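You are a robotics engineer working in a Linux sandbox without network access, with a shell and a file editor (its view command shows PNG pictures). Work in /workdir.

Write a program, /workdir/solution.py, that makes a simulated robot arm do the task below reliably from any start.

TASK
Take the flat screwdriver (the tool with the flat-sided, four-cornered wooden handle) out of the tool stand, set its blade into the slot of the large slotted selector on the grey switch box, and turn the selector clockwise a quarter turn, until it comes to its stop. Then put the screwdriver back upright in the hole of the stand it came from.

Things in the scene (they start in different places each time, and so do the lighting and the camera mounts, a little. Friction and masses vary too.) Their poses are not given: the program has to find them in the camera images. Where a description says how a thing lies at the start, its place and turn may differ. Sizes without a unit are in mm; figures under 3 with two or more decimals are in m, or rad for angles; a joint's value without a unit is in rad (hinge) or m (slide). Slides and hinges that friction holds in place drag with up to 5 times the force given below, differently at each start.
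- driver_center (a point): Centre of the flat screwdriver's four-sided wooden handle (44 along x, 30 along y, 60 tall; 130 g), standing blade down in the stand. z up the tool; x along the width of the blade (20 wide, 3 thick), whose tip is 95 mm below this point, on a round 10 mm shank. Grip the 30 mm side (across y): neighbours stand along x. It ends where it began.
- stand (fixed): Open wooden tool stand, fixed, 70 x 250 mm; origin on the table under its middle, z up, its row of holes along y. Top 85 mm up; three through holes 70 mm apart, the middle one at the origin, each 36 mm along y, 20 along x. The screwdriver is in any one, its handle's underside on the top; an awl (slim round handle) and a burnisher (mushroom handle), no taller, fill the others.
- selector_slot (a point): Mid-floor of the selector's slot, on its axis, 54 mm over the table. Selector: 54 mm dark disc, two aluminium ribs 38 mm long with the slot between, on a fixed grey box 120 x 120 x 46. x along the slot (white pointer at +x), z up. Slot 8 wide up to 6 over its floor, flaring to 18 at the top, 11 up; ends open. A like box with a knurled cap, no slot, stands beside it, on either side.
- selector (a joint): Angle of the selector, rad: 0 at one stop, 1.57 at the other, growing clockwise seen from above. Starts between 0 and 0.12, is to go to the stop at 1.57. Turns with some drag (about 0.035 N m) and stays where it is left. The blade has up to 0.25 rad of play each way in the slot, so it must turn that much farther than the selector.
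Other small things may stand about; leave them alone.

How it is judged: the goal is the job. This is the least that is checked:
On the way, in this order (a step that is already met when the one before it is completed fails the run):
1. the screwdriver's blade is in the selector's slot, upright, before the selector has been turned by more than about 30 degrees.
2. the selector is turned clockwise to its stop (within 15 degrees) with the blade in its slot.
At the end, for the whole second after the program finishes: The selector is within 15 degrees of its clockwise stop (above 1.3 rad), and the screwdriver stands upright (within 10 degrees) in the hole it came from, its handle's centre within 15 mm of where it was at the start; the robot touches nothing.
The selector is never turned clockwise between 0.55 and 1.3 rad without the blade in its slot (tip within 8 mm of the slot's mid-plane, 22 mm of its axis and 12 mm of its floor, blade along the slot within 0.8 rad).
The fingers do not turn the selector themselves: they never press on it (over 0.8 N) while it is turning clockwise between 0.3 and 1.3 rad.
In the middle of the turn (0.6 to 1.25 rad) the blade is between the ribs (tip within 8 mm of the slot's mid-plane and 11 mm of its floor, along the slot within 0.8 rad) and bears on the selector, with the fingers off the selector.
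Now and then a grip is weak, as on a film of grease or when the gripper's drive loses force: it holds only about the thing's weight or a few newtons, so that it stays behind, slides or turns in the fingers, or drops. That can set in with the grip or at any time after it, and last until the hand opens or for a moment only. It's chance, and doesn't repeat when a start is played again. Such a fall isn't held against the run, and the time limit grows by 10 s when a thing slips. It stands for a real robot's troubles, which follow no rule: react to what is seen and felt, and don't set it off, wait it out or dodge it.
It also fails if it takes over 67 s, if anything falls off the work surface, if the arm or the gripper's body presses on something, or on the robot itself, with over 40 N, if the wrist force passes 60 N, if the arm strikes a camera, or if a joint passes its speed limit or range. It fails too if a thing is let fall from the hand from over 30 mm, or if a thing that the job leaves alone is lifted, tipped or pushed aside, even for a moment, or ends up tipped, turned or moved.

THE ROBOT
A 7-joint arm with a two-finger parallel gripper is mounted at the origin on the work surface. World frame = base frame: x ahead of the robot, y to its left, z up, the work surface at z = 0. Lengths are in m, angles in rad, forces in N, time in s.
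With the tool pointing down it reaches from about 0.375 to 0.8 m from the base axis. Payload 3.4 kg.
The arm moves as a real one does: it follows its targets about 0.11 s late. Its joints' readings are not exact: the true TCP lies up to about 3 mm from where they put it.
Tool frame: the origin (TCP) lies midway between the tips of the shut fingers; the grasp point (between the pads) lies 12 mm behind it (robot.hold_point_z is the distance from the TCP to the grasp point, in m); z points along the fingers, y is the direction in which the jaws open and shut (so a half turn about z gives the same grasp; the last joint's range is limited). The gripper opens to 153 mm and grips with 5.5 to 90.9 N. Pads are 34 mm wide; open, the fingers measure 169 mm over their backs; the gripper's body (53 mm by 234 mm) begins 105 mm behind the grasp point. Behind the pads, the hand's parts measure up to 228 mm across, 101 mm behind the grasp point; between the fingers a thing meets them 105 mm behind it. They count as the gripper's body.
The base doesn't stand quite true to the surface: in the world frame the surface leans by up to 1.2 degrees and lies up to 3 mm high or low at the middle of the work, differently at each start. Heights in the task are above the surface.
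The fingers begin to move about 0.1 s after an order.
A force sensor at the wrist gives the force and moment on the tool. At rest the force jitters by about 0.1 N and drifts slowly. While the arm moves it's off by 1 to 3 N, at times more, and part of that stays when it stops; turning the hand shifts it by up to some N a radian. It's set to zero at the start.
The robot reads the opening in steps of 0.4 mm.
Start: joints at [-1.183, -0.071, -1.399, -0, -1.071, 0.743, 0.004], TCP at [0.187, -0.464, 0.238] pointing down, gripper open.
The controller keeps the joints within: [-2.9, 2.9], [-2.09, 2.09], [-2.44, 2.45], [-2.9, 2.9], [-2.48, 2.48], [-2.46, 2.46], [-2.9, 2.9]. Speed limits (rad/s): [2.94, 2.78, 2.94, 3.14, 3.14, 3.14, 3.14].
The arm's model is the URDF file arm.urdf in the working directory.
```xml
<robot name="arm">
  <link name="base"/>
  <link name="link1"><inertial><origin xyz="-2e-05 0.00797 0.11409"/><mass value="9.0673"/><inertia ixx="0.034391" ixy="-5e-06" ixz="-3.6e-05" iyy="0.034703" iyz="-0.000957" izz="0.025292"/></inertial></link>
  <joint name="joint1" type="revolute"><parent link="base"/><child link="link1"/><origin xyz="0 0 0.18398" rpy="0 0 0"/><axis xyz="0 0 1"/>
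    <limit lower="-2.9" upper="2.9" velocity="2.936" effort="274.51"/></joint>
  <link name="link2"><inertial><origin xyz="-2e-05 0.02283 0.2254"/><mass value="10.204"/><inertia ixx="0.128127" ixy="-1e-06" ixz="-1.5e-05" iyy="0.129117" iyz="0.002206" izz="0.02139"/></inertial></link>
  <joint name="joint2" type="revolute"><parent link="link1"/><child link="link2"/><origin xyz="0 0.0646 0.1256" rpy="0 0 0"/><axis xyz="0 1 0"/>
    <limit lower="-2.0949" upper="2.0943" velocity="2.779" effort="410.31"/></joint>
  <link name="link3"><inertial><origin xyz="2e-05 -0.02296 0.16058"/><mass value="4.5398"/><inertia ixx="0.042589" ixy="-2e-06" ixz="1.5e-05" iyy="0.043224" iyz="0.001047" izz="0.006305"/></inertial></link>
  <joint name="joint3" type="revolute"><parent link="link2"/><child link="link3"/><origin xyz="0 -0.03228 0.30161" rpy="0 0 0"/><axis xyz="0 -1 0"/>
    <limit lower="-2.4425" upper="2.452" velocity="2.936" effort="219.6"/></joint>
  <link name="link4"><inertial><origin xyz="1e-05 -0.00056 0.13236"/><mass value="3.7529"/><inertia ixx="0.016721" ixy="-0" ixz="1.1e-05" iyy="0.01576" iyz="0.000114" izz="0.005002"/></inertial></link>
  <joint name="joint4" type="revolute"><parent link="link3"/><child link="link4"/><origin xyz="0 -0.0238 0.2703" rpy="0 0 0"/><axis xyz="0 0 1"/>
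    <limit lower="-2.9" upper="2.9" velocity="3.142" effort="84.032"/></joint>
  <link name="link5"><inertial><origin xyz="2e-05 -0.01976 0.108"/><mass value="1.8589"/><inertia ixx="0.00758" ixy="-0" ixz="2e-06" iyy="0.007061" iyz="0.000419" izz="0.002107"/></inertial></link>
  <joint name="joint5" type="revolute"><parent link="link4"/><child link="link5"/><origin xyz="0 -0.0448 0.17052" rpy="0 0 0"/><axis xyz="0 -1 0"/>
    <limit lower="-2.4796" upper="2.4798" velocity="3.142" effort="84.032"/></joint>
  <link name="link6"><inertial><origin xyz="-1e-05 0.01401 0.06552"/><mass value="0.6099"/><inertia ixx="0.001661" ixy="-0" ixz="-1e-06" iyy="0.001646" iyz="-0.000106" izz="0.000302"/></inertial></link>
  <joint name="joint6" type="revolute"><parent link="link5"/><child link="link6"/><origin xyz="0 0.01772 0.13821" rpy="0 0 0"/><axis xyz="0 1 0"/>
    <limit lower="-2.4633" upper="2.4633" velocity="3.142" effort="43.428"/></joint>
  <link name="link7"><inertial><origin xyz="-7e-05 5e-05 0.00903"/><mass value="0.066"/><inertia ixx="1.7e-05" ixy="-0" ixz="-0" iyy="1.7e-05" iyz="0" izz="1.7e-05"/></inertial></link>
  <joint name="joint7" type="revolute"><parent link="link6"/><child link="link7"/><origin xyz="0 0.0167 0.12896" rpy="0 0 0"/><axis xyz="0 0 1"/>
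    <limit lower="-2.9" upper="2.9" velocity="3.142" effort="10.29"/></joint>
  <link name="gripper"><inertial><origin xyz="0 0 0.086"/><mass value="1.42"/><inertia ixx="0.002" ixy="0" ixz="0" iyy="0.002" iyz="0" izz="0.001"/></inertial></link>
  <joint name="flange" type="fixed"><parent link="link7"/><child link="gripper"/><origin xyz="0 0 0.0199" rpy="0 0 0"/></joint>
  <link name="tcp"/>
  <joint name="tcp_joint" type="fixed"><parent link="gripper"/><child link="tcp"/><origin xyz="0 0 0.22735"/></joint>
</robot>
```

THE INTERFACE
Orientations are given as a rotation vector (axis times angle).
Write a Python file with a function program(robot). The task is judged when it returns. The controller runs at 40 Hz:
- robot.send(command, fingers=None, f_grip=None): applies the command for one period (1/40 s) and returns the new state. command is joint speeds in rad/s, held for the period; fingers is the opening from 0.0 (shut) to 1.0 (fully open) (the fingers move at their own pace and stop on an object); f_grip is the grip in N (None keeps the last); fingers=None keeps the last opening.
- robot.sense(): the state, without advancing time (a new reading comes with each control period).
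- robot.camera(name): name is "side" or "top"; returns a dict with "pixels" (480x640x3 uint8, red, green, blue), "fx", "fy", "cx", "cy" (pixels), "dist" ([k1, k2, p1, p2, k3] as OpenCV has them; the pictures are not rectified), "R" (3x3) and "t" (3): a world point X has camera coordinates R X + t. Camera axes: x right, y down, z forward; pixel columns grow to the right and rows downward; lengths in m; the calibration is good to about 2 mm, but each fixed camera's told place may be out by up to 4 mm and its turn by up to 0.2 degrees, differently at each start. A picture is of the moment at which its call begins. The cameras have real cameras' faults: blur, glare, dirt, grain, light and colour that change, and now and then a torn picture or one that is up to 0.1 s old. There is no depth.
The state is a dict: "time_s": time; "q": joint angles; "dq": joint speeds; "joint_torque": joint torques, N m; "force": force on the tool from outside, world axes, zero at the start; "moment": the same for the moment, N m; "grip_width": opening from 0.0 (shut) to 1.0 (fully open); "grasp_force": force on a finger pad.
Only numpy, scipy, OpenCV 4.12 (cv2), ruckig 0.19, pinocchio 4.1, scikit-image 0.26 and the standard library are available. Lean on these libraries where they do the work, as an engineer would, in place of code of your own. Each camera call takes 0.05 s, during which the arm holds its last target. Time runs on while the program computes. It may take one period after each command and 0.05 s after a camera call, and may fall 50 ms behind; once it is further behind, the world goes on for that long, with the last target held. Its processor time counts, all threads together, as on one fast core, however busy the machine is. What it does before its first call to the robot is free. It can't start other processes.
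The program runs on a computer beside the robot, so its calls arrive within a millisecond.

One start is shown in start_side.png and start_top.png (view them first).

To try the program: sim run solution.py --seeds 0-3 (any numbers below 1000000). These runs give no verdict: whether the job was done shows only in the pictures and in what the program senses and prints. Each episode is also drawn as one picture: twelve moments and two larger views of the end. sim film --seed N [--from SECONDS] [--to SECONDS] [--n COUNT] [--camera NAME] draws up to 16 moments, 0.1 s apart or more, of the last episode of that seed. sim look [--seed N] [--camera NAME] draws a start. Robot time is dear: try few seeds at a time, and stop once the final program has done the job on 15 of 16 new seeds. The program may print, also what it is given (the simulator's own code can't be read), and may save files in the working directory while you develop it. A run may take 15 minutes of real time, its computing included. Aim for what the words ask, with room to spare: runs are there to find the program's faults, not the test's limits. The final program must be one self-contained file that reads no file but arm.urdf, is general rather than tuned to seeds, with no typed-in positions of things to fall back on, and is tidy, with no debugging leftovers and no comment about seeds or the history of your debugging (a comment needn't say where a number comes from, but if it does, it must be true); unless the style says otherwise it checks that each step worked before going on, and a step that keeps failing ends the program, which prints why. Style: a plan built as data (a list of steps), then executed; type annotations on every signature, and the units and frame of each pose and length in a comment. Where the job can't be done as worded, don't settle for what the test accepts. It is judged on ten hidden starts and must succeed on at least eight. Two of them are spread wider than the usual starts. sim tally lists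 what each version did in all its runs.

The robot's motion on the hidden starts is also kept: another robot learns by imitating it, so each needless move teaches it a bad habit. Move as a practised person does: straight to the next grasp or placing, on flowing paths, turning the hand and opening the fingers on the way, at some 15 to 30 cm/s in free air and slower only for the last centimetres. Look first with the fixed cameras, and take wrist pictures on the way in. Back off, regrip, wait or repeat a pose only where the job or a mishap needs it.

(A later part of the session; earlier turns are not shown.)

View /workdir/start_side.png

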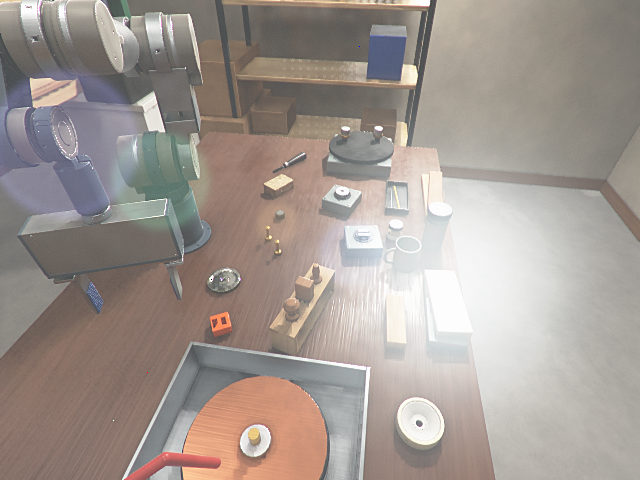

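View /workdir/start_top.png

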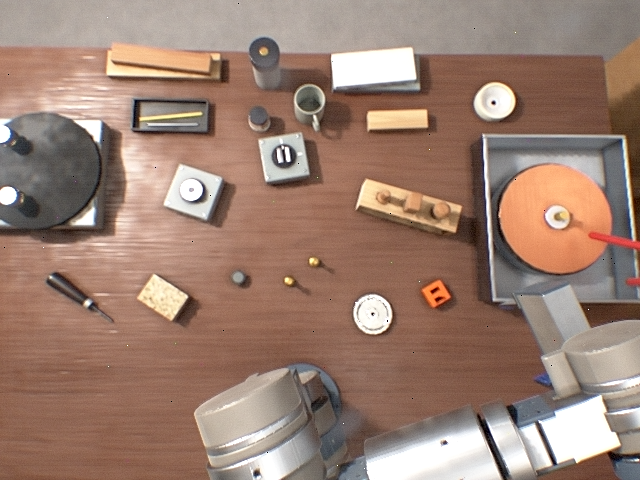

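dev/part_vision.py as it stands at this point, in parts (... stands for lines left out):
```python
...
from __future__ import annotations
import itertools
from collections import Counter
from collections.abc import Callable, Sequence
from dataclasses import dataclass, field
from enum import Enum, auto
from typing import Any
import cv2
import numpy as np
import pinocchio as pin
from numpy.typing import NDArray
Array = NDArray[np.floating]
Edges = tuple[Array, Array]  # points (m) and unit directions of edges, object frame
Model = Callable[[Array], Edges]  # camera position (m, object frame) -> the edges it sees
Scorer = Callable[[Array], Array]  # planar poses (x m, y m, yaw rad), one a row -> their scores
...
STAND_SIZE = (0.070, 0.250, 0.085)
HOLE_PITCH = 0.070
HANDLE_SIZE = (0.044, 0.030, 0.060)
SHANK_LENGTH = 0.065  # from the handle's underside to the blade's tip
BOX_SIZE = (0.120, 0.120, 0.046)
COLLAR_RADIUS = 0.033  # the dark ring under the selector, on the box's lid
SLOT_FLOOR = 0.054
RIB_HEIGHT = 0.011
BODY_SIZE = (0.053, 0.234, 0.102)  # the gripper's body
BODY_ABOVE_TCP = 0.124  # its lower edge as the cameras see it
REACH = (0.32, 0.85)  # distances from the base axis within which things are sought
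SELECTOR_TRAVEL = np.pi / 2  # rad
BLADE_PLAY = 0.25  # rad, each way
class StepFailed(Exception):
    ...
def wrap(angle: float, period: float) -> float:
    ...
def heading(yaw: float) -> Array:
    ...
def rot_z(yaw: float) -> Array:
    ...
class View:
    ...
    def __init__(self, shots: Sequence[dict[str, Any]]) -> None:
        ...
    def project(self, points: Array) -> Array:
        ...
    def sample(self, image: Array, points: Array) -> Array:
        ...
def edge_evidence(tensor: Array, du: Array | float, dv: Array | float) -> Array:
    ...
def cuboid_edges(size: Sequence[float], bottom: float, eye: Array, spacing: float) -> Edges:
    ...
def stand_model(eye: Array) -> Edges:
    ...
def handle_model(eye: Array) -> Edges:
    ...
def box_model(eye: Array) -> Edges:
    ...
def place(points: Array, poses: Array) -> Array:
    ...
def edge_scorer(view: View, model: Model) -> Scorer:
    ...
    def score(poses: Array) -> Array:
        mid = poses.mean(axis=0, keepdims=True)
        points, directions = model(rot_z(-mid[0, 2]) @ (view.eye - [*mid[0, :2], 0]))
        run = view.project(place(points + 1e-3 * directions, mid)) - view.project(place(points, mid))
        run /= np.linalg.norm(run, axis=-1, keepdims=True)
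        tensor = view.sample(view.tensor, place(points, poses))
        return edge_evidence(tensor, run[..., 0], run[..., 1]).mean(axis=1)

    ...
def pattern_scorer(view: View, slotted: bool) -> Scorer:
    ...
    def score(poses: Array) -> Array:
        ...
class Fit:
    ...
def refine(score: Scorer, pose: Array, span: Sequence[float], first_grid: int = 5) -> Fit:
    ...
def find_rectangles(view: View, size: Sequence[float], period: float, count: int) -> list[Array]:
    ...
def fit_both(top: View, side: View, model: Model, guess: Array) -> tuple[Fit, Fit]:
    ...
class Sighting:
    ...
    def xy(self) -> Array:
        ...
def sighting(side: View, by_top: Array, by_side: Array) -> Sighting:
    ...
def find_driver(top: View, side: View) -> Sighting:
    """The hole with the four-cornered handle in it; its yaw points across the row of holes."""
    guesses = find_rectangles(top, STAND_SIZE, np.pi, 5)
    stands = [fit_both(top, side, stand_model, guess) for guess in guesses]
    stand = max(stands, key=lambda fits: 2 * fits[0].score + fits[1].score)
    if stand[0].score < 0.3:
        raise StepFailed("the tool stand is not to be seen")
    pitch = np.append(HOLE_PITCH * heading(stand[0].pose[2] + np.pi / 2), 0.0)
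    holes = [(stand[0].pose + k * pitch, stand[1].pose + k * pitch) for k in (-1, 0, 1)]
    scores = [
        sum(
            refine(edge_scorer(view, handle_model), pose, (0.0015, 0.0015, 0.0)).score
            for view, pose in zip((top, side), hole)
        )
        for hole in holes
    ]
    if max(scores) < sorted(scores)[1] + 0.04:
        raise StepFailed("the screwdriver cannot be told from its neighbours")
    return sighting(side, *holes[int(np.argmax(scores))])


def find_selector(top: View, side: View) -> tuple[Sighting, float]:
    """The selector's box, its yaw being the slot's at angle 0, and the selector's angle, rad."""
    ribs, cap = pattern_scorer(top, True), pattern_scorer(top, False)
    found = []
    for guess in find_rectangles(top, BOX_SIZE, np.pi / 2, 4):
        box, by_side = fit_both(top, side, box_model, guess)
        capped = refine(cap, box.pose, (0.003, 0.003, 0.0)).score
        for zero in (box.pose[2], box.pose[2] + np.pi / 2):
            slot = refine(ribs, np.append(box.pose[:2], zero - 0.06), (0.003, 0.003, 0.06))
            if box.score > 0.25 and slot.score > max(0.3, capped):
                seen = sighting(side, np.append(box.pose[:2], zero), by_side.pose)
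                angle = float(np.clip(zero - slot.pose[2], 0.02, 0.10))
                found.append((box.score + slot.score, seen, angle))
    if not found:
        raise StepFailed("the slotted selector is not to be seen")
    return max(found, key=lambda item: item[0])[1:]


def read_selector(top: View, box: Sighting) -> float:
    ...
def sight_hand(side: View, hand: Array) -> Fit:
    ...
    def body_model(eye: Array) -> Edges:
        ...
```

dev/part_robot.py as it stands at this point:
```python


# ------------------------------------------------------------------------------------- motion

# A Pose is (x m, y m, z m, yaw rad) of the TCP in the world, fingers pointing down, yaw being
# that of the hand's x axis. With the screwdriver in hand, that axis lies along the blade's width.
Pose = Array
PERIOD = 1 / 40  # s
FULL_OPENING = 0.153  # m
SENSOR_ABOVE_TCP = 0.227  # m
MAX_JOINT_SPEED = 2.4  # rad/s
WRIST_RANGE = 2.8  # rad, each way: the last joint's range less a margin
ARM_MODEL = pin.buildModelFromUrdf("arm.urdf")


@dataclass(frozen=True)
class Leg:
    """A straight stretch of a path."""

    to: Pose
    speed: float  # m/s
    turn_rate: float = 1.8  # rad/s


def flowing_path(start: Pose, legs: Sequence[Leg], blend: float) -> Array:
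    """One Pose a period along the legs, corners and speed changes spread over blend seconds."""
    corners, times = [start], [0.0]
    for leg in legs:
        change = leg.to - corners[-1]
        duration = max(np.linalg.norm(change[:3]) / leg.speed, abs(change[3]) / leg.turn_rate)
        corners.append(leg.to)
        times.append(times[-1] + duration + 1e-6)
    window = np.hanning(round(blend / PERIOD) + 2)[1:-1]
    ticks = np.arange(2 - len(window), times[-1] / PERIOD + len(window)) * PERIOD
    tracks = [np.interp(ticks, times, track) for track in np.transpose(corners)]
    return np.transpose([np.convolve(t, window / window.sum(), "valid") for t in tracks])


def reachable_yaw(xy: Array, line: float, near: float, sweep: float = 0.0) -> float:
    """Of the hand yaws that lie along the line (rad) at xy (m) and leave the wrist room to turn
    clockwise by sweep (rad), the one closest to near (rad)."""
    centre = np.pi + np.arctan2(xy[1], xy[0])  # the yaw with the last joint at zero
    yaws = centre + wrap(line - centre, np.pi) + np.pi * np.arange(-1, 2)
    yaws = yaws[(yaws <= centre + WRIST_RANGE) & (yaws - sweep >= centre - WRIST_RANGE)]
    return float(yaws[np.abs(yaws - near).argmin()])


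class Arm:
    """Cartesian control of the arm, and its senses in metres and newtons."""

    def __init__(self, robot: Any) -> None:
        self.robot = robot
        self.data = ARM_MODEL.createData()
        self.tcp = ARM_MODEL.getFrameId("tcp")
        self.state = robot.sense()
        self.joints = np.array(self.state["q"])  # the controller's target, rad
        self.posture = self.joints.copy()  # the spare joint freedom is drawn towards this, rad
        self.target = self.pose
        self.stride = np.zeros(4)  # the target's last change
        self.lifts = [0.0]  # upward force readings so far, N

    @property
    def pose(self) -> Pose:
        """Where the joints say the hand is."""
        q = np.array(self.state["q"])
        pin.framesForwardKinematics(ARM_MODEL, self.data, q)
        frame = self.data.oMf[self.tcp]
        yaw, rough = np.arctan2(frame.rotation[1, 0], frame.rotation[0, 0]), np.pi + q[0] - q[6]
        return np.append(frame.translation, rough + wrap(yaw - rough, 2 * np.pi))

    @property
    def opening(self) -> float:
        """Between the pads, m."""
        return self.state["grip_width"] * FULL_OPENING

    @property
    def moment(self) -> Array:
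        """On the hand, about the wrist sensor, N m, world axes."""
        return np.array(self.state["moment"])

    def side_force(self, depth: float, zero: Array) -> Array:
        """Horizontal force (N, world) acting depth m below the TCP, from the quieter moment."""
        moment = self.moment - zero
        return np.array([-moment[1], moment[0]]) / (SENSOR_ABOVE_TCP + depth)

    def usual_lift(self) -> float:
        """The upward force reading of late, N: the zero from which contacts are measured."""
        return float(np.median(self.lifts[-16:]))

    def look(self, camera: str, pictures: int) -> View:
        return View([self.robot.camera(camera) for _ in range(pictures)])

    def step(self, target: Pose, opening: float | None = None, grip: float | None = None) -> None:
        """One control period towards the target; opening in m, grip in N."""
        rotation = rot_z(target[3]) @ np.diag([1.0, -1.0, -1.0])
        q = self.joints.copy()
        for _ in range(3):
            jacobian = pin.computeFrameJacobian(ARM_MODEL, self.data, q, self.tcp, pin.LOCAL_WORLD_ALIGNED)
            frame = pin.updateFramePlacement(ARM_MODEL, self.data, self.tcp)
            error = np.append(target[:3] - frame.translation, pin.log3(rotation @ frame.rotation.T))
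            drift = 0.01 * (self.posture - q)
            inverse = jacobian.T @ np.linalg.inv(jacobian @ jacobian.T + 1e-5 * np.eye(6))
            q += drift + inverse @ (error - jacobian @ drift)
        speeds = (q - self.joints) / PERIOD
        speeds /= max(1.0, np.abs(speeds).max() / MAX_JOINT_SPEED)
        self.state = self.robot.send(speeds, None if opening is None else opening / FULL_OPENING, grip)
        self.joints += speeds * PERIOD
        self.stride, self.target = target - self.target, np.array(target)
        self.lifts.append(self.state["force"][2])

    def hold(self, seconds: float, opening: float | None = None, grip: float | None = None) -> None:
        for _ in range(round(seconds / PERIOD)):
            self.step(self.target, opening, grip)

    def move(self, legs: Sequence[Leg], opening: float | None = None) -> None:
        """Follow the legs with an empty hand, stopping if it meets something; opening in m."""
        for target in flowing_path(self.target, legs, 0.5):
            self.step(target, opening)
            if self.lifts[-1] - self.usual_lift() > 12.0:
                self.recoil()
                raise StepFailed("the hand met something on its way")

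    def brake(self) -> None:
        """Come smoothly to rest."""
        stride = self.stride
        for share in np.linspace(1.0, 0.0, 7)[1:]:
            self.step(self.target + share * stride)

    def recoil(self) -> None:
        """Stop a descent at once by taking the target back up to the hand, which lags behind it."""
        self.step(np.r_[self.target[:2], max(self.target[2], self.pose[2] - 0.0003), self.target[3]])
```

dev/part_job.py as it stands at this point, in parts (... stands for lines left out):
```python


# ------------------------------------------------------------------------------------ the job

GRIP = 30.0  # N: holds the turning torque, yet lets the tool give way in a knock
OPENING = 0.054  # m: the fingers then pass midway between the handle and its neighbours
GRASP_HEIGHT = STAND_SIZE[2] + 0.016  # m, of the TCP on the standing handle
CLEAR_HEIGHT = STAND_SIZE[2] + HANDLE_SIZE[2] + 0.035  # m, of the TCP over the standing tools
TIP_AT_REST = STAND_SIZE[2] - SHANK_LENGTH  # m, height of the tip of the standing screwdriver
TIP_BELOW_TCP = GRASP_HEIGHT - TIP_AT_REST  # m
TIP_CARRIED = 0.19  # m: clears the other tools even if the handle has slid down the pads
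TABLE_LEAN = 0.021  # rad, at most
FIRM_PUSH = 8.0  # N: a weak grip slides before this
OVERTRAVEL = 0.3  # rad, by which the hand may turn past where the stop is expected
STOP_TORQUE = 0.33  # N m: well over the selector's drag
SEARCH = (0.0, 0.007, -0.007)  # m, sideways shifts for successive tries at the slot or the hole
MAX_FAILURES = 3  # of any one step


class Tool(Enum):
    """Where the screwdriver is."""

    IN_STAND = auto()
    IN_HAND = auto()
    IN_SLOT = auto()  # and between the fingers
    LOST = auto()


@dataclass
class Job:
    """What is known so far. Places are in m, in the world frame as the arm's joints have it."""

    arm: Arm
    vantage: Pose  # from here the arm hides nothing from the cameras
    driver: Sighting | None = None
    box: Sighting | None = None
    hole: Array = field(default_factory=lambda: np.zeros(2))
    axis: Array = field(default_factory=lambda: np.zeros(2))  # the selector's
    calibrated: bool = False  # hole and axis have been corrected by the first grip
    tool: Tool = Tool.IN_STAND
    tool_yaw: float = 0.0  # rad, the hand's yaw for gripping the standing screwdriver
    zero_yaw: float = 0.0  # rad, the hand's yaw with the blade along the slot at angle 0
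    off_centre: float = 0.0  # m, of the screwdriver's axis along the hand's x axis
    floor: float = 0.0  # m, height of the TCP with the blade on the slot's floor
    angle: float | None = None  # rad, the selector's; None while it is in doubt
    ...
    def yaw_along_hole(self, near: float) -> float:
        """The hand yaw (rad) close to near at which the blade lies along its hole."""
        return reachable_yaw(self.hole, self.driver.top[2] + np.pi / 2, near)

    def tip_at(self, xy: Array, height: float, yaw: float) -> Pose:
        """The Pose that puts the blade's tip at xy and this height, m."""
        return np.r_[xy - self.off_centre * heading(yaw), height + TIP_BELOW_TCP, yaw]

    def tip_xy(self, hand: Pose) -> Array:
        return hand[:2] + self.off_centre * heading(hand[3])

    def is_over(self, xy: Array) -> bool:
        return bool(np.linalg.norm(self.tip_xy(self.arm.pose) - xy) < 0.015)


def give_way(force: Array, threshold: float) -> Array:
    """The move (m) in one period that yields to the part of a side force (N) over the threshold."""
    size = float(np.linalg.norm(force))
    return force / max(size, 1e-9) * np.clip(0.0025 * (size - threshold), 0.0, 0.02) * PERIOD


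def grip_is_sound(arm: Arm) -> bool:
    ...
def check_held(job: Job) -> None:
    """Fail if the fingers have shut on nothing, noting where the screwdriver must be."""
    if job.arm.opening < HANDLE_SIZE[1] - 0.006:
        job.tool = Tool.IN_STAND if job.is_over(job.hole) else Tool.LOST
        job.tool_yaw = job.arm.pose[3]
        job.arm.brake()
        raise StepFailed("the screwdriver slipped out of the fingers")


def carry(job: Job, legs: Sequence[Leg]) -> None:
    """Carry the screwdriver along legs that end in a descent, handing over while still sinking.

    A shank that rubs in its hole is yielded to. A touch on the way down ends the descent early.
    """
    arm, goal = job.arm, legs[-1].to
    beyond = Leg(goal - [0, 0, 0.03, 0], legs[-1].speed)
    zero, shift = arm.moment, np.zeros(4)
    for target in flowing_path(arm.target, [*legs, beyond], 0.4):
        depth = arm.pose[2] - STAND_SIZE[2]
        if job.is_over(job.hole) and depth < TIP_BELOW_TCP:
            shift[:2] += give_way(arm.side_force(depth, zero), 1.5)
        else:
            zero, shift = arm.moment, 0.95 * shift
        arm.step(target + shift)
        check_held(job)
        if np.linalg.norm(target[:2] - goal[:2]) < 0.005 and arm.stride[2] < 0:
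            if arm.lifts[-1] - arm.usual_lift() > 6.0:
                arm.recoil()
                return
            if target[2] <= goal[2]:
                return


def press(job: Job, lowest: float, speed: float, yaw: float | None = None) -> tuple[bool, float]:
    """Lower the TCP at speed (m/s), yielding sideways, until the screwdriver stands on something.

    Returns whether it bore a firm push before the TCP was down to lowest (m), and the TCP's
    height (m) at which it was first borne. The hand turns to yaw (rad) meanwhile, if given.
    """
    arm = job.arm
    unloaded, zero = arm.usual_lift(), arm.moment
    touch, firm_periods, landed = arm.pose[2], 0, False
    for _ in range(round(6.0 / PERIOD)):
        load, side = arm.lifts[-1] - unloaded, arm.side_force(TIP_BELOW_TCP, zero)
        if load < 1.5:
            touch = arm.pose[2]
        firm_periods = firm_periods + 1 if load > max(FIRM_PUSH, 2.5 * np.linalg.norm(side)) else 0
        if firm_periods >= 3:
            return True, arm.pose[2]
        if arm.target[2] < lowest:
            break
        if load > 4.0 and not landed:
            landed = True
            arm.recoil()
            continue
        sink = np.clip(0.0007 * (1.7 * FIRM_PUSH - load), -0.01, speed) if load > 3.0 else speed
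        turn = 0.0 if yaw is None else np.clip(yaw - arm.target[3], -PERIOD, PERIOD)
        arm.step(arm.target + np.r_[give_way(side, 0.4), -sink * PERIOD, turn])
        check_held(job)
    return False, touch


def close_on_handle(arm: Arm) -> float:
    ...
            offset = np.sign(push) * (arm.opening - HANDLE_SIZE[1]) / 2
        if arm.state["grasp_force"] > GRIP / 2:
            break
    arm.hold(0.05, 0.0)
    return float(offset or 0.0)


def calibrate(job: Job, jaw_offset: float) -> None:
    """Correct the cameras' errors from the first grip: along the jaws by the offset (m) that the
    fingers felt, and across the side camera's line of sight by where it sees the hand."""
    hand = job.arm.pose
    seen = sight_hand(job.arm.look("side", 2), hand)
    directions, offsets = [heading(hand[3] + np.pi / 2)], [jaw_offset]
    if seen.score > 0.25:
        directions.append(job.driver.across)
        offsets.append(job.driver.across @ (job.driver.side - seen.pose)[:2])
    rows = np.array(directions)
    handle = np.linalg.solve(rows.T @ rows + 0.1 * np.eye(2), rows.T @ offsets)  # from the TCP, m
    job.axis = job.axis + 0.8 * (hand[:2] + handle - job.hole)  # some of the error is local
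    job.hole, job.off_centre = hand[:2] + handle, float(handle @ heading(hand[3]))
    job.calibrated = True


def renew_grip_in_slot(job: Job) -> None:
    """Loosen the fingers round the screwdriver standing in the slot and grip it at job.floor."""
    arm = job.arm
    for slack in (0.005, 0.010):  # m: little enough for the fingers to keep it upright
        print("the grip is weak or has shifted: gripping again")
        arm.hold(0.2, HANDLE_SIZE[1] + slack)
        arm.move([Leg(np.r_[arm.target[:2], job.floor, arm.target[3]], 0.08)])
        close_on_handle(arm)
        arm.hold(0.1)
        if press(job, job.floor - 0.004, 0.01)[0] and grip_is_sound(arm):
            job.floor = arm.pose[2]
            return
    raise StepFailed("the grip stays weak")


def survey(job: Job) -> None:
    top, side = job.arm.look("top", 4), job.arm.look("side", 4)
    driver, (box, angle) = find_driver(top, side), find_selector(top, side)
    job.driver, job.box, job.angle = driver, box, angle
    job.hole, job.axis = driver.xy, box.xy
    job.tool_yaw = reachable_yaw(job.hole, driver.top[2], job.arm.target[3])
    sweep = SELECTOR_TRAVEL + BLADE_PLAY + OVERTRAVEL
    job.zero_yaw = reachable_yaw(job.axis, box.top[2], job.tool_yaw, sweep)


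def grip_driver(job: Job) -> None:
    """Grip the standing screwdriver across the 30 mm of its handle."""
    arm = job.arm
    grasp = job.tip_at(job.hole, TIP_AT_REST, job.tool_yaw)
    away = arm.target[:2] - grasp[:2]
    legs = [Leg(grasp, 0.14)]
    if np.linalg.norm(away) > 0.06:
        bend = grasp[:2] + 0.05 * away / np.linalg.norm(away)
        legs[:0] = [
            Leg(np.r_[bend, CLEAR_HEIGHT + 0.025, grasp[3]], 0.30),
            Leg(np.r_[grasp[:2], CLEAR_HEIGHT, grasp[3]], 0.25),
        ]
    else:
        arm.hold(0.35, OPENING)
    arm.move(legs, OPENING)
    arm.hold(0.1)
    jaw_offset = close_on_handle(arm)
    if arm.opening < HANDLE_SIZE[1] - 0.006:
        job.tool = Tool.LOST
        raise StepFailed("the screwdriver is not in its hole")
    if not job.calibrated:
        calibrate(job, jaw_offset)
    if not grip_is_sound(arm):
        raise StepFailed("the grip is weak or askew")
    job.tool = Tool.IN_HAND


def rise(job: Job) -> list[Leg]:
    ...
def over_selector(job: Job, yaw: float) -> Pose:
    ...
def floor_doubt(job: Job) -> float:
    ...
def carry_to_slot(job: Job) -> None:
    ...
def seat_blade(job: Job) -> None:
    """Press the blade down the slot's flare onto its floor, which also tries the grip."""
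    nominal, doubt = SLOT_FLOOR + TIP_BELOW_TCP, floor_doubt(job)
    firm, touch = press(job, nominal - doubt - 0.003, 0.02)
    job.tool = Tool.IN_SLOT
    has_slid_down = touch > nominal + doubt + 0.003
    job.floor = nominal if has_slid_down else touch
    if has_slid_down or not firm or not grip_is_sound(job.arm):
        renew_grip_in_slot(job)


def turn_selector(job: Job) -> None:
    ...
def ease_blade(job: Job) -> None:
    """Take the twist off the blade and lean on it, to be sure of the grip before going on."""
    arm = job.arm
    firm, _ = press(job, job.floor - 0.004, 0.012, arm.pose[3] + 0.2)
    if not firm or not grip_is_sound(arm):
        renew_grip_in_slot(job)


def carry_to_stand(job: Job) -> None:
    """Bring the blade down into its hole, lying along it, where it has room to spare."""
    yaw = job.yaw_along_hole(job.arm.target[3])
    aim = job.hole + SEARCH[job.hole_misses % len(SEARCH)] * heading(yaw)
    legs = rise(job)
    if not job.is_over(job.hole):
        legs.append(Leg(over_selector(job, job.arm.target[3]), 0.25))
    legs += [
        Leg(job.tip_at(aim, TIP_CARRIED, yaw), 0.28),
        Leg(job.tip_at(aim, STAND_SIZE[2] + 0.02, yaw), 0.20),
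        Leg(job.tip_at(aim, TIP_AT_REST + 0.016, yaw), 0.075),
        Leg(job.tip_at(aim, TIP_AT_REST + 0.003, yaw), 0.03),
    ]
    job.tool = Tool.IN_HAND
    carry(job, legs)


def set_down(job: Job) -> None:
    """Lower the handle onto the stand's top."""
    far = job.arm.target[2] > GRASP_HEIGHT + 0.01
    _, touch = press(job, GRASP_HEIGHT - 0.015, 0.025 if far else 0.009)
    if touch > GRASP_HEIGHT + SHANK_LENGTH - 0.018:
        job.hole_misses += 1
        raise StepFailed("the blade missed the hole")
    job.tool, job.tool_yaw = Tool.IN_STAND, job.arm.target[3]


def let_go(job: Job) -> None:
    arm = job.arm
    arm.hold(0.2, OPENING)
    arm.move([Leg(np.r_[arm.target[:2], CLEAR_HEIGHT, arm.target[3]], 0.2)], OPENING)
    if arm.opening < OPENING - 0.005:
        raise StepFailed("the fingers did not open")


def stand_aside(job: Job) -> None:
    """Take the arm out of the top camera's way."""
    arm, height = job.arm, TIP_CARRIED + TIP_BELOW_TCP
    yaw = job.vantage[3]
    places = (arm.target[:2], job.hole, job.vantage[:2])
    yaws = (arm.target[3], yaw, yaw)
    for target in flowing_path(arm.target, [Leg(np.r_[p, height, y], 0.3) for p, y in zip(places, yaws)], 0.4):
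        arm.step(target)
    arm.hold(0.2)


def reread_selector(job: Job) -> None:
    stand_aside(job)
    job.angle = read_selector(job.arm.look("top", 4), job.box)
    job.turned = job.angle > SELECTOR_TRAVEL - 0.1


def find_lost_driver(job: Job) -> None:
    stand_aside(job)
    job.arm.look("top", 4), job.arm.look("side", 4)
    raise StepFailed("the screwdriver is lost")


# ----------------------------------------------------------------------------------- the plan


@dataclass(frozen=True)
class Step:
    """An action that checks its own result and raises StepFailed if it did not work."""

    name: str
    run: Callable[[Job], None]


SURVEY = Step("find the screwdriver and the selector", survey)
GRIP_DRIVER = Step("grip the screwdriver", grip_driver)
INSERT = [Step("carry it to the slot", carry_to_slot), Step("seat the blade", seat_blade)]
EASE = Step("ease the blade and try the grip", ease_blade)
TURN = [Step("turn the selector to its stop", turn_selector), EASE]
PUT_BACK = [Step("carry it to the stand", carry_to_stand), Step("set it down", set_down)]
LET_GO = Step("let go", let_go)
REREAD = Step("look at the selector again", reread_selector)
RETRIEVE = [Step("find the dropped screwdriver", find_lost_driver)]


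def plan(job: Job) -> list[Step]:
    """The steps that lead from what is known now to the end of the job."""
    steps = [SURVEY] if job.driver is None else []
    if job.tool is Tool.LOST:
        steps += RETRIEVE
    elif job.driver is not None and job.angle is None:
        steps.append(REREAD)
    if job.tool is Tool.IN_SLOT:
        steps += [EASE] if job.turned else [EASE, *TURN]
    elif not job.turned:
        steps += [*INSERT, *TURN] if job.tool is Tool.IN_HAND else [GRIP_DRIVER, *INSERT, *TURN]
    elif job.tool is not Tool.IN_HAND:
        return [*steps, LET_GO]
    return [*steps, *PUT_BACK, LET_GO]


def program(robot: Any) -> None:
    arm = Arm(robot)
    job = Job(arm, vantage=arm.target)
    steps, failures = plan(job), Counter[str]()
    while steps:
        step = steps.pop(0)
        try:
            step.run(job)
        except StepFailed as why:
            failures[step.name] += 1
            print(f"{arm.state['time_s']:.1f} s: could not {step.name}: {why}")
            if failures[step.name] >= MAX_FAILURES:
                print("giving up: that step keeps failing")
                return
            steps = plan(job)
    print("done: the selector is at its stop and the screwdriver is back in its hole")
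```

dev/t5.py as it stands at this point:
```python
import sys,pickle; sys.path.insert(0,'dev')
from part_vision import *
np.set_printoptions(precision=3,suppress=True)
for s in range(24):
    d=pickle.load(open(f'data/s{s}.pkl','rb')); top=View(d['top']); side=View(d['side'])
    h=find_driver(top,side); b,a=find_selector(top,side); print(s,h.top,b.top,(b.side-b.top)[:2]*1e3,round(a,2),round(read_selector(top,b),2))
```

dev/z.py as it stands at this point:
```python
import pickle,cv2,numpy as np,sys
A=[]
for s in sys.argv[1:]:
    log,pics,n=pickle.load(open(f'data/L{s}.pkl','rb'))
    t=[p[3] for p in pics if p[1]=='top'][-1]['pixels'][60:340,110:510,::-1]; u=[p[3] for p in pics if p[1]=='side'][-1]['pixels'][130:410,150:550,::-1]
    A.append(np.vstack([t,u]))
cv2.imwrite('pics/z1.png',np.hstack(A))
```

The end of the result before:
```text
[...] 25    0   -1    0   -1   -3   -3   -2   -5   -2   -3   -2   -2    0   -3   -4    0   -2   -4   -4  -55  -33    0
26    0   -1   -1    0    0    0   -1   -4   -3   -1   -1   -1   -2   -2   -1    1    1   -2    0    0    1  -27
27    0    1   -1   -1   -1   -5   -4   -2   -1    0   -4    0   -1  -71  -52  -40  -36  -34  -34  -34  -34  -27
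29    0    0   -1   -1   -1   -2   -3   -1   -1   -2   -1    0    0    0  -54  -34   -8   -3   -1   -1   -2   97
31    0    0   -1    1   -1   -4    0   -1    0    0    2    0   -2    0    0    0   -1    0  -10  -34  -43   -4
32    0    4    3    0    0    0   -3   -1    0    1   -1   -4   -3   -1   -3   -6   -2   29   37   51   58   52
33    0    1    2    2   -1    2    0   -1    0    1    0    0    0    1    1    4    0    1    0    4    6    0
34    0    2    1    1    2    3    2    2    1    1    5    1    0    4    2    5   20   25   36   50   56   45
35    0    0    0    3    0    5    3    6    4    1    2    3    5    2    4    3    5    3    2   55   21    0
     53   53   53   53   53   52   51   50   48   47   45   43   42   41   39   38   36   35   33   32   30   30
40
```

```bash
cd /workdir; python - <<'E'
def sub(s,a,b):
    assert a in s,a
    return s.replace(a,b)
s=open('dev/part_vision.py').read()
a=s.index("    scores = [\n        sum("); b=s.index("def find_selector")
s=s[:a]+'''    scores = [
        sum(
            refine(edge_scorer(view, handle_model), pose, (0.002, 0.002, 0.0)).score
            for view, pose in zip((top, side), hole)
        )
        for hole in holes
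    ]
    if max(scores) < sorted(scores)[1] + 0.04:
        raise StepFailed("the screwdriver cannot be told from its neighbours")
    by_top, by_side = holes[int(np.argmax(scores))]
    handle = refine(edge_scorer(side, handle_model), by_side, (0.005, 0.003, 0.0), 9)
    return sighting(side, by_top, (by_side + 2 * handle.pose) / 3)


'''+s[b:]
s=sub(s,"        run = view.project(place(points + 1e-3 * directions, mid)) - view.project(place(points, mid))\n","        ahead = points + 1e-3 * directions\n        run = view.project(place(ahead, mid)) - view.project(place(points, mid))\n")
open('dev/part_vision.py','w').write(s)

r=open('dev/part_robot.py').read()
r=sub(r,"            jacobian = pin.computeFrameJacobian(ARM_MODEL, self.data, q, self.tcp, pin.LOCAL_WORLD_ALIGNED)\n","            jacobian = pin.computeFrameJacobian(\n                ARM_MODEL, self.data, q, self.tcp, pin.LOCAL_WORLD_ALIGNED\n            )\n")
r=sub(r,"        speeds = (q - self.joints) / PERIOD\n","        q = np.clip(q, ARM_MODEL.lowerPositionLimit + 0.03, ARM_MODEL.upperPositionLimit - 0.03)\n        speeds = (q - self.joints) / PERIOD\n")
r=sub(r,"        self.state = self.robot.send(speeds, None if opening is None else opening / FULL_OPENING, grip)\n","        fingers = None if opening is None else opening / FULL_OPENING\n        self.state = self.robot.send(speeds, fingers, grip)\n")
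r=sub(r,'''    def hold(self, seconds: float, opening: float | None = None, grip: float | None = None) -> None:
        for _ in range(round(seconds / PERIOD)):
            self.step(self.target, opening, grip)''','''    def hold(self, seconds: float, opening: float | None = None) -> None:
        """Keep the hand where it is; opening in m."""
        for _ in range(round(seconds / PERIOD)):
            self.step(self.target, opening)''')
r=sub(r,'"""Follow the legs with an empty hand, stopping if it meets something; opening in m."""','"""Follow the legs to their end, stopping if the hand meets something; opening in m."""')
r=sub(r,'''        """Stop a descent at once by taking the target back up to the hand, which lags behind it."""
        self.step(np.r_[self.target[:2], max(self.target[2], self.pose[2] - 0.0003), self.target[3]])
''','''        """Stop a descent at once by taking the target back up to the lagging hand."""
        self.step(at_height(self.target, max(self.target[2], self.pose[2] - 0.0003)))
''')
r=sub(r,"def flowing_path(",'''def at_height(pose: Pose, height: float) -> Pose:
    """The same Pose with the TCP at this height, m."""
    return np.r_[pose[:2], height, pose[3]]


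def flowing_path(''')
r=sub(r,"self.stride = np.zeros(4)  # the target's last change","self.stride = np.zeros(4)  # the target's change in the last period, m and rad")
r=sub(r,"        self.target = self.pose\n","        self.target = self.pose  # the Pose last ordered\n")
open('dev/part_robot.py','w').write(r)

j=open('dev/part_job.py').read()
j=sub(j,"GRIP = 30.0","GRIP = 22.0")
j=sub(j,"STOP_TORQUE = 0.33  # N m: well over the selector's drag\n","STOP_TORQUE = 0.15  # N m, over the selector's drag\nJAM_TORQUE = 0.55  # N m\n")
j=sub(j,"    LOST = auto()\n","    RETURNED = auto()  # set down in its hole with the job done\n    LOST = auto()\n")
j=sub(j,'''    def tip_xy(self, hand: Pose) -> Array:
''','''    def tip_xy(self, hand: Pose) -> Array:
        """Where (m) the blade's tip is with the hand at this Pose."""
''')
j=sub(j,'''    def is_over(self, xy: Array) -> bool:
        return bool(np.linalg.norm(self.tip_xy(self.arm.pose) - xy) < 0.015)''','''    def is_over_hole(self) -> bool:
        return bool(np.linalg.norm(self.tip_xy(self.arm.pose) - self.hole) < 0.015)''')
j=j.replace("is_over(job.hole)","is_over_hole()")
j=sub(j,'"""The move (m) in one period that yields to the part of a side force (N) over the threshold."""','"""One period\'s move (m, world) that yields to the part of a side force over threshold, N."""')
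a=j.index("def press("); b=j.index("def calibrate")
j=j[:a]+'''def press(job: Job, lowest: float, speed: float, yaw: float | None = None) -> bool:
    """Lower the TCP at speed (m/s), yielding sideways, until the screwdriver stands on something.

    Returns whether it bore a firm push before the TCP was down to lowest (m); if not, it has slid
    in the fingers. The hand turns to yaw (rad) meanwhile, if that is given.
    """
    arm = job.arm
    unloaded, zero = arm.usual_lift(), arm.moment
    firm_periods, landed = 0, False
    for _ in range(round(10.0 / PERIOD)):
        load, side = arm.lifts[-1] - unloaded, arm.side_force(TIP_BELOW_TCP, zero)
        is_firm = load > max(FIRM_PUSH, 2.5 * np.linalg.norm(side))  # a slope pushes sideways
        firm_periods = firm_periods + 1 if is_firm else 0
        if firm_periods >= 3:
            return True
        if arm.target[2] < lowest:
            return False
        if load > 4.0 and not landed:
            landed = True
            arm.recoil()
            continue
        sink = np.clip(0.0007 * (1.7 * FIRM_PUSH - load), -0.01, speed) if load > 3.0 else speed
        turn = 0.0 if yaw is None else np.clip((yaw - arm.target[3]) / PERIOD, -1.0, 1.0)  # rad/s
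        arm.step(arm.target + np.r_[give_way(side, 0.4), -sink * PERIOD, turn * PERIOD])
        check_held(job)
    raise StepFailed("the screwdriver is jammed")


def close_on_handle(arm: Arm) -> float:
    """Close the fingers gently. Returns how far (m) along the jaws' line the handle stood off
    centre, which shows in the opening at which the first finger touches it."""
    jaws = heading(arm.target[3] + np.pi / 2)
    pushes: list[float] = []  # N, along the jaws' line
    offset = None
    for order in np.arange(arm.opening, 0.0, -0.06 * PERIOD):
        arm.step(arm.target, order, GRIP)
        pushes.append(arm.side_force(0.0, np.zeros(3)) @ jaws)
        touch = pushes[-1] - np.median(pushes)
        if offset is None and len(pushes) > 5 and abs(touch) > 0.18:
            offset = np.sign(touch) * (arm.opening - HANDLE_SIZE[1]) / 2
        if arm.state["grasp_force"] > GRIP / 2:
            break
    arm.hold(0.05, 0.0)
    return float(offset or 0.0)


'''+j[b:]
j=sub(j,"np.r_[arm.target[:2], job.floor, arm.target[3]]","at_height(arm.target, job.floor)")
j=sub(j,"0.01)[0] and","0.01) and")
j=sub(j,"def survey(job: Job) -> None:\n",'def survey(job: Job) -> None:\n    """Find the screwdriver and the selector, and choose the hand\'s yaws for both."""\n')
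a=j.index("    legs = [Leg(grasp, 0.14)]"); b=j.index("    arm.hold(0.1)\n    jaw_offset")
j=j[:a]+'''    if np.linalg.norm(away) > 0.06:
        bend = np.r_[grasp[:2] + 0.05 * away / np.linalg.norm(away), CLEAR_HEIGHT + 0.025, grasp[3]]
        approach = [Leg(bend, 0.30), Leg(at_height(grasp, CLEAR_HEIGHT), 0.25)]
    else:
        arm.hold(0.35, OPENING)
        approach = [Leg(at_height(grasp, min(arm.target[2], CLEAR_HEIGHT)), 0.2)]
    arm.move([*approach, Leg(grasp, 0.14)], OPENING)
'''+j[b:]
a=j.index("    firm, touch = press("); b=j.index("def carry_to_stand")
j=j[:a]+'''    firm = press(job, nominal - doubt - 0.003, 0.02)
    job.tool, job.floor = Tool.IN_SLOT, job.arm.pose[2]
    has_slid = not firm or job.floor > nominal + doubt + 0.003
    if has_slid:
        job.floor = nominal
    if has_slid or not grip_is_sound(job.arm):
        renew_grip_in_slot(job)


def turn_selector(job: Job) -> None:
    """Turn clockwise, the blade just off the floor and free to centre, until the stop is felt."""
    arm = job.arm
    stop = job.zero_yaw - SELECTOR_TRAVEL - BLADE_PLAY  # rad, the hand's yaw there
    arm.step(at_height(arm.target, job.floor + 0.001))
    arm.hold(0.1)
    start, axis, zero = arm.target, job.tip_xy(arm.target), arm.moment
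    legs = [
        Leg(np.append(start[:3], min(start[3], stop + 0.03)), 1.0, 1.3),
        Leg(np.append(start[:3], stop - OVERTRAVEL), 1.0, 0.35),
    ]
    drag = 0.0  # N m
    for target in flowing_path(start, legs, 0.3):
        axis = axis + give_way(arm.side_force(TIP_BELOW_TCP, zero), 0.5)
        arm.step(job.tip_at(axis, start[2] - TIP_BELOW_TCP, target[3]))
        torque = arm.moment[2] - zero[2]
        if not grip_is_sound(arm):
            raise StepFailed("the grip gave way in the turn")
        if torque > JAM_TORQUE:
            break
        if arm.pose[3] > stop + 0.12:
            drag = torque
        elif torque > max(drag, 0.1) + STOP_TORQUE:
            job.turned = True
            return
    job.tool, job.angle = Tool.IN_HAND, None
    job.slot_misses += 1
    raise StepFailed("the stop was not felt where it should be")


def ease_blade(job: Job) -> None:
    """Take the twist off the blade and lean on it, to be sure of the grip before going on."""
    firm = press(job, job.floor - 0.004, 0.012, job.arm.pose[3] + 0.2)
    if not firm or not grip_is_sound(job.arm):
        renew_grip_in_slot(job)


'''+j[b:]
j=sub(j,"TIP_AT_REST + 0.016, yaw), 0.075)","TIP_AT_REST + 0.013, yaw), 0.06)")
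a=j.index("def set_down("); b=j.index("# ----------------------------------------------------------------------------------- the plan")
j=j[:a]+'''def set_down(job: Job) -> None:
    """Lower the handle onto the stand's top."""
    far = job.arm.target[2] > GRASP_HEIGHT + 0.01
    press(job, GRASP_HEIGHT - 0.014, 0.025 if far else 0.009)
    if job.arm.pose[2] > STAND_SIZE[2] + HANDLE_SIZE[2] + 0.003:  # too high for the handle to rest
        job.hole_misses += 1
        raise StepFailed("the blade missed the hole")
    job.tool = Tool.RETURNED


def let_go(job: Job) -> None:
    """Open the fingers and draw them up clear of the tools."""
    arm = job.arm
    arm.hold(0.2, OPENING)
    if arm.state["grasp_force"] > 2.0:
        raise StepFailed("the fingers did not open")
    arm.move([Leg(at_height(arm.target, CLEAR_HEIGHT), 0.2)])


def reread_selector(job: Job) -> None:
    """Take the arm out of the top camera's way and see how far the selector has turned."""
    arm, height = job.arm, TIP_CARRIED + TIP_BELOW_TCP
    legs = [Leg(at_height(arm.target, height), 0.2)]
    if np.linalg.norm(arm.target[:2] - job.vantage[:2]) > 0.01:
        legs += [Leg(np.r_[xy, height, job.vantage[3]], 0.3) for xy in (job.hole, job.vantage[:2])]
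    arm.move(legs)
    arm.hold(0.2)
    check_held(job)
    job.angle = read_selector(arm.look("top", 4), job.box)


'''+j[b:]
a=j.index("SURVEY = Step")
j=j[:a]+'''SURVEY = Step("find the screwdriver and the selector", survey)
GRIP_DRIVER = Step("grip the screwdriver", grip_driver)
CARRY_TO_SLOT = Step("carry it to the slot", carry_to_slot)
SEAT = Step("seat the blade", seat_blade)
TURN = Step("turn the selector to its stop", turn_selector)
EASE = Step("ease the blade and try the grip", ease_blade)
CARRY_TO_STAND = Step("carry it to the stand", carry_to_stand)
SET_DOWN = Step("set it down in its hole", set_down)
LET_GO = Step("let go", let_go)
REREAD = Step("look at the selector again", reread_selector)

PUT_BACK = [CARRY_TO_STAND, SET_DOWN, LET_GO]
# The rest of the job, by where the screwdriver is and whether the selector has been turned.
PLANS: dict[tuple[Tool, bool], list[Step]] = {
    (Tool.IN_STAND, False): [GRIP_DRIVER, CARRY_TO_SLOT, SEAT, TURN, EASE, *PUT_BACK],
    (Tool.IN_HAND, False): [CARRY_TO_SLOT, SEAT, TURN, EASE, *PUT_BACK],
    (Tool.IN_SLOT, False): [EASE, TURN, EASE, *PUT_BACK],
    (Tool.IN_SLOT, True): [EASE, *PUT_BACK],
    (Tool.IN_HAND, True): PUT_BACK,
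    (Tool.IN_STAND, True): [GRIP_DRIVER, SET_DOWN, LET_GO],
    (Tool.RETURNED, True): [LET_GO],
}


def plan(job: Job) -> list[Step]:
    """The steps that lead from what is known now to the end of the job."""
    look = [SURVEY] if job.driver is None else [REREAD] if job.angle is None else []
    return look + PLANS[job.tool, job.turned]


def program(robot: Any) -> None:
    """Carry out the plan, planning anew after each step that fails."""
    arm = Arm(robot)
    job = Job(arm, vantage=arm.target)
    steps, failures = plan(job), Counter[str]()
    while steps:
        step = steps.pop(0)
        try:
            step.run(job)
        except StepFailed as why:
            failures[step.name] += 1
            print(f"{arm.state['time_s']:.1f} s: could not {step.name}: {why}")
            if job.tool is Tool.LOST:
                print("giving up: the screwdriver has fallen, and can only be gripped upright")
                return
            if failures[step.name] >= MAX_FAILURES:
                print("giving up: that step keeps failing")
                return
            steps = plan(job)
    print("done: the selector is at its stop and the screwdriver is back in its hole")
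'''
j=sub(j,"    hole: Array = field(default_factory=lambda: np.zeros(2))\n    axis: Array = field(default_factory=lambda: np.zeros(2))  # the selector's\n","    hole: Array = field(init=False)  # x, y of the screwdriver's hole\n    axis: Array = field(init=False)  # x, y of the selector's axis\n")
open('dev/part_job.py','w').write(j)
E
cat > dev/t10.py <<'E'
import sys,pickle,glob; sys.path.insert(0,'dev')
from part_vision import *
np.set_printoptions(precision=3,suppress=True)
A=[]
for s in range(100,140):
    d=pickle.load(open(f'data/s{s}.pkl','rb')); top=View(d['top']); side=View(d['side'])
    try: h=find_driver(top,side); b,a=find_selector(top,side)
    except StepFailed as e: print(s,e); continue
    sc=[sum(refine(edge_scorer(v,handle_model),p+k*np.append(.07*heading(p[2]+np.pi/2),0),(.002,.002,0)).score for v,p in((top,h.top),(side,h.side))) for k in(0,-2,-1,1,2)]
    print(s,h.top,b.top,np.round((h.side-h.top)[:2]*1e3),np.round((b.side-b.top)[:2]*1e3),'margin %.2f'%(sc[0]-max(sc[1:])),'stand/box %.2f'%edge_scorer(top,box_model)(b.top[None])[0],'ribs %.2f'%refine(pattern_scorer(top,True),b.top-[0,0,a],(.003,.003,0)).score)
    ims=[]
    for pose,z,hx in((h.top,.145,.05),(b.top-[0,0,a],.06,.05)):
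        X,Y=np.meshgrid(np.arange(hx,-hx,-.001),np.arange(hx,-hx,-.001),indexing='ij')
        im=top.sample(top.image,place(np.c_[X.ravel(),Y.ravel(),np.full(X.size,z)],pose[None])[0].reshape(100,100,3)).astype(np.uint8)[...,::-1].copy()
        cv2.drawMarker(im,(50,50),(0,255,0),0,8); ims.append(im)
    A.append(np.hstack(ims))
while len(A)%8: A.append(0*A[0])
cv2.imwrite('pics/z1.png',np.vstack([np.hstack(A[i:i+8]) for i in range(0,len(A),8)]))
E
python dev/t10.py; python dev/t5.py | wc -l
```

View /workdir/pics/z1.png

```text
100 [ 0.419 -0.233  0.096] [ 0.481  0.129 -0.36 ] [ 1. 12.] [ 0. -4.] margin 0.37 stand/box 0.61 ribs 0.86
101 [ 0.566 -0.229  0.076] [0.523 0.421 0.067] [-3. 12.] [  1. -15.] margin 0.21 stand/box 0.52 ribs 0.75
102 [ 0.439 -0.192  0.179] [ 0.595  0.069 -0.155] [ -1. -17.] [ -4. -16.] margin 0.23 stand/box 0.58 ribs 0.88
103 [ 0.396 -0.206  0.243] [0.467 0.316 0.28 ] [-6. -1.] [-7. -3.] margin 0.34 stand/box 0.55 ribs 0.92
104 [ 0.391 -0.169  0.554] [ 0.503  0.065 -0.286] [-1. -3.] [-2. -1.] margin 0.35 stand/box 0.62 ribs 0.90
105 [ 0.575 -0.13   0.149] [0.523 0.161 0.009] [-7. -9.] [-10. -11.] margin 0.24 stand/box 0.61 ribs 0.86
106 [ 0.405 -0.147  0.261] [ 0.547  0.283 -0.061] [ 5. -6.] [ 1. -4.] margin 0.35 stand/box 0.53 ribs 0.57
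107 [ 0.442 -0.246 -0.248] [0.548 0.191 0.188] [-3.  6.] [-3. -2.] margin 0.27 stand/box 0.64 ribs 0.90
108 [ 0.532 -0.293 -0.174] [ 0.602  0.032 -0.111] [1. 5.] [ 1. 17.] margin 0.35 stand/box 0.58 ribs 0.91
109 [ 0.59  -0.356 -0.344] [ 0.534  0.205 -0.102] [-4. 19.] [1. 8.] margin 0.33 stand/box 0.54 ribs 0.80
110 [ 0.456 -0.185 -0.519] [0.58  0.325 0.018] [8. 0.] [11.  3.] margin 0.17 stand/box 0.52 ribs 0.79
111 [ 0.43  -0.248 -0.828] [0.41  0.107 0.14 ] [ 2. 11.] [-0.  7.] margin 0.18 stand/box 0.60 ribs 0.90
112 [ 0.506 -0.343  0.307] [ 0.527  0.101 -0.393] [-2. -3.] [  2. -13.] margin 0.52 stand/box 0.56 ribs 0.90
113 [ 0.542 -0.293 -0.095] [0.538 0.05  0.085] [-6. 16.] [-7. -2.] margin 0.09 stand/box 0.60 ribs 0.94
114 [ 0.468 -0.154  0.469] [0.419 0.287 0.146] [ 1. 14.] [6. 6.] margin 0.35 stand/box 0.53 ribs 0.79
115 [ 0.586 -0.084  0.255] [0.502 0.34  0.252] [ -1. -10.] [  0. -12.] margin 0.33 stand/box 0.46 ribs 0.81
116 [ 0.547 -0.203 -0.036] [0.399 0.159 0.365] [4. 2.] [ 4. -2.] margin 0.52 stand/box 0.59 ribs 0.81
117 [ 0.367 -0.362 -0.408] [ 0.532  0.008 -0.105] [ 4. -8.] [ 2. -5.] margin 0.32 stand/box 0.58 ribs 0.92
118 [ 0.452 -0.367 -0.092] [ 0.62   0.162 -0.234] [ 6. -5.] [ 6. -3.] margin 0.45 stand/box 0.58 ribs 0.86
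119 [ 0.445 -0.126  0.053] [ 0.552  0.061 -0.27 ] [ 1. -5.] [ 1. -2.] margin 0.32 stand/box 0.63 ribs 0.89
120 [ 0.541 -0.275 -0.076] [0.526 0.027 0.115] [-3. -3.] [ -5. -11.] margin 0.38 stand/box 0.58 ribs 0.91
121 [ 0.35  -0.301 -0.067] [0.521 0.14  0.061] [6. 5.] [1. 4.] margin 0.39 stand/box 0.51 ribs 0.96
122 [ 0.633 -0.202  0.244] [ 0.531  0.067 -0.216] [3. 3.] [ 6. -5.] margin 0.38 stand/box 0.58 ribs 0.89
123 [ 0.614 -0.139  0.134] [ 0.551  0.308 -0.269] [-1. -4.] [-2.  0.] margin 0.37 stand/box 0.53 ribs 0.71
124 [ 0.568 -0.29   0.683] [0.428 0.367 0.176] [-8. -0.] [-12.   7.] margin 0.38 stand/box 0.52 ribs 0.51
125 [ 0.515 -0.157  0.024] [ 0.655  0.182 -0.24 ] [ 3. -2.] [ 3. -3.] margin 0.28 stand/box 0.49 ribs 0.81
126 [ 0.379 -0.277 -0.029] [0.431 0.084 0.382] [-3.  8.] [-2. -3.] margin 0.27 stand/box 0.68 ribs 0.88
127 [ 0.441 -0.115  0.185] [0.435 0.091 0.337] [-1.  3.] [-2.  2.] margin 0.38 stand/box 0.60 ribs 0.81
128 [ 0.535 -0.191 -0.114] [ 0.544  0.339 -0.06 ] [-3. -7.] [-3. -9.] margin 0.32 stand/box 0.60 ribs 0.88
129 [ 0.534 -0.103 -0.394] [0.512 0.226 0.335] [-1. -4.] [-1. -6.] margin 0.09 stand/box 0.58 ribs 0.94
130 [ 0.404 -0.144  0.31 ] [ 0.486  0.334 -0.085] [-1. -5.] [-1. -5.] margin 0.28 stand/box 0.53 ribs 0.86
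131 [ 0.448 -0.271 -0.11 ] [ 0.527  0.035 -0.274] [2. 1.] [ 1. -2.] margin 0.46 stand/box 0.60 ribs 0.92
132 [ 0.441 -0.108  0.259] [0.581 0.215 0.323] [-6.  5.] [-7.  7.] margin 0.34 stand/box 0.57 ribs 0.83
133 [ 0.464 -0.264 -0.201] [0.66  0.147 0.074] [-3. -6.] [ -4. -16.] margin 0.23 stand/box 0.57 ribs 0.93
134 [ 0.602 -0.127  0.104] [0.371 0.251 0.229] [ 6. -7.] [7. 2.] margin 0.27 stand/box 0.56 ribs 0.87
135 [ 0.568 -0.202 -0.128] [0.512 0.113 0.42 ] [-1. 13.] [3. 4.] margin 0.40 stand/box 0.55 ribs 0.89
136 [ 0.55  -0.223  0.169] [ 0.565  0.174 -0.101] [ 2. -6.] [ 2. -3.] margin 0.53 stand/box 0.58 ribs 0.92
137 [ 0.41  -0.289 -0.378] [0.634 0.049 0.13 ] [ 2. -1.] [ 3. -7.] margin 0.36 stand/box 0.53 ribs 0.86
138 [ 0.461 -0.268 -0.352] [0.408 0.116 0.366] [-4. -0.] [-3. -8.] margin 0.22 stand/box 0.64 ribs 0.91
139 [ 0.471 -0.136 -0.278] [ 0.404  0.166 -0.345] [-4. -1.] [-4. -1.] margin 0.27 stand/box 0.59 ribs 0.94
24
```

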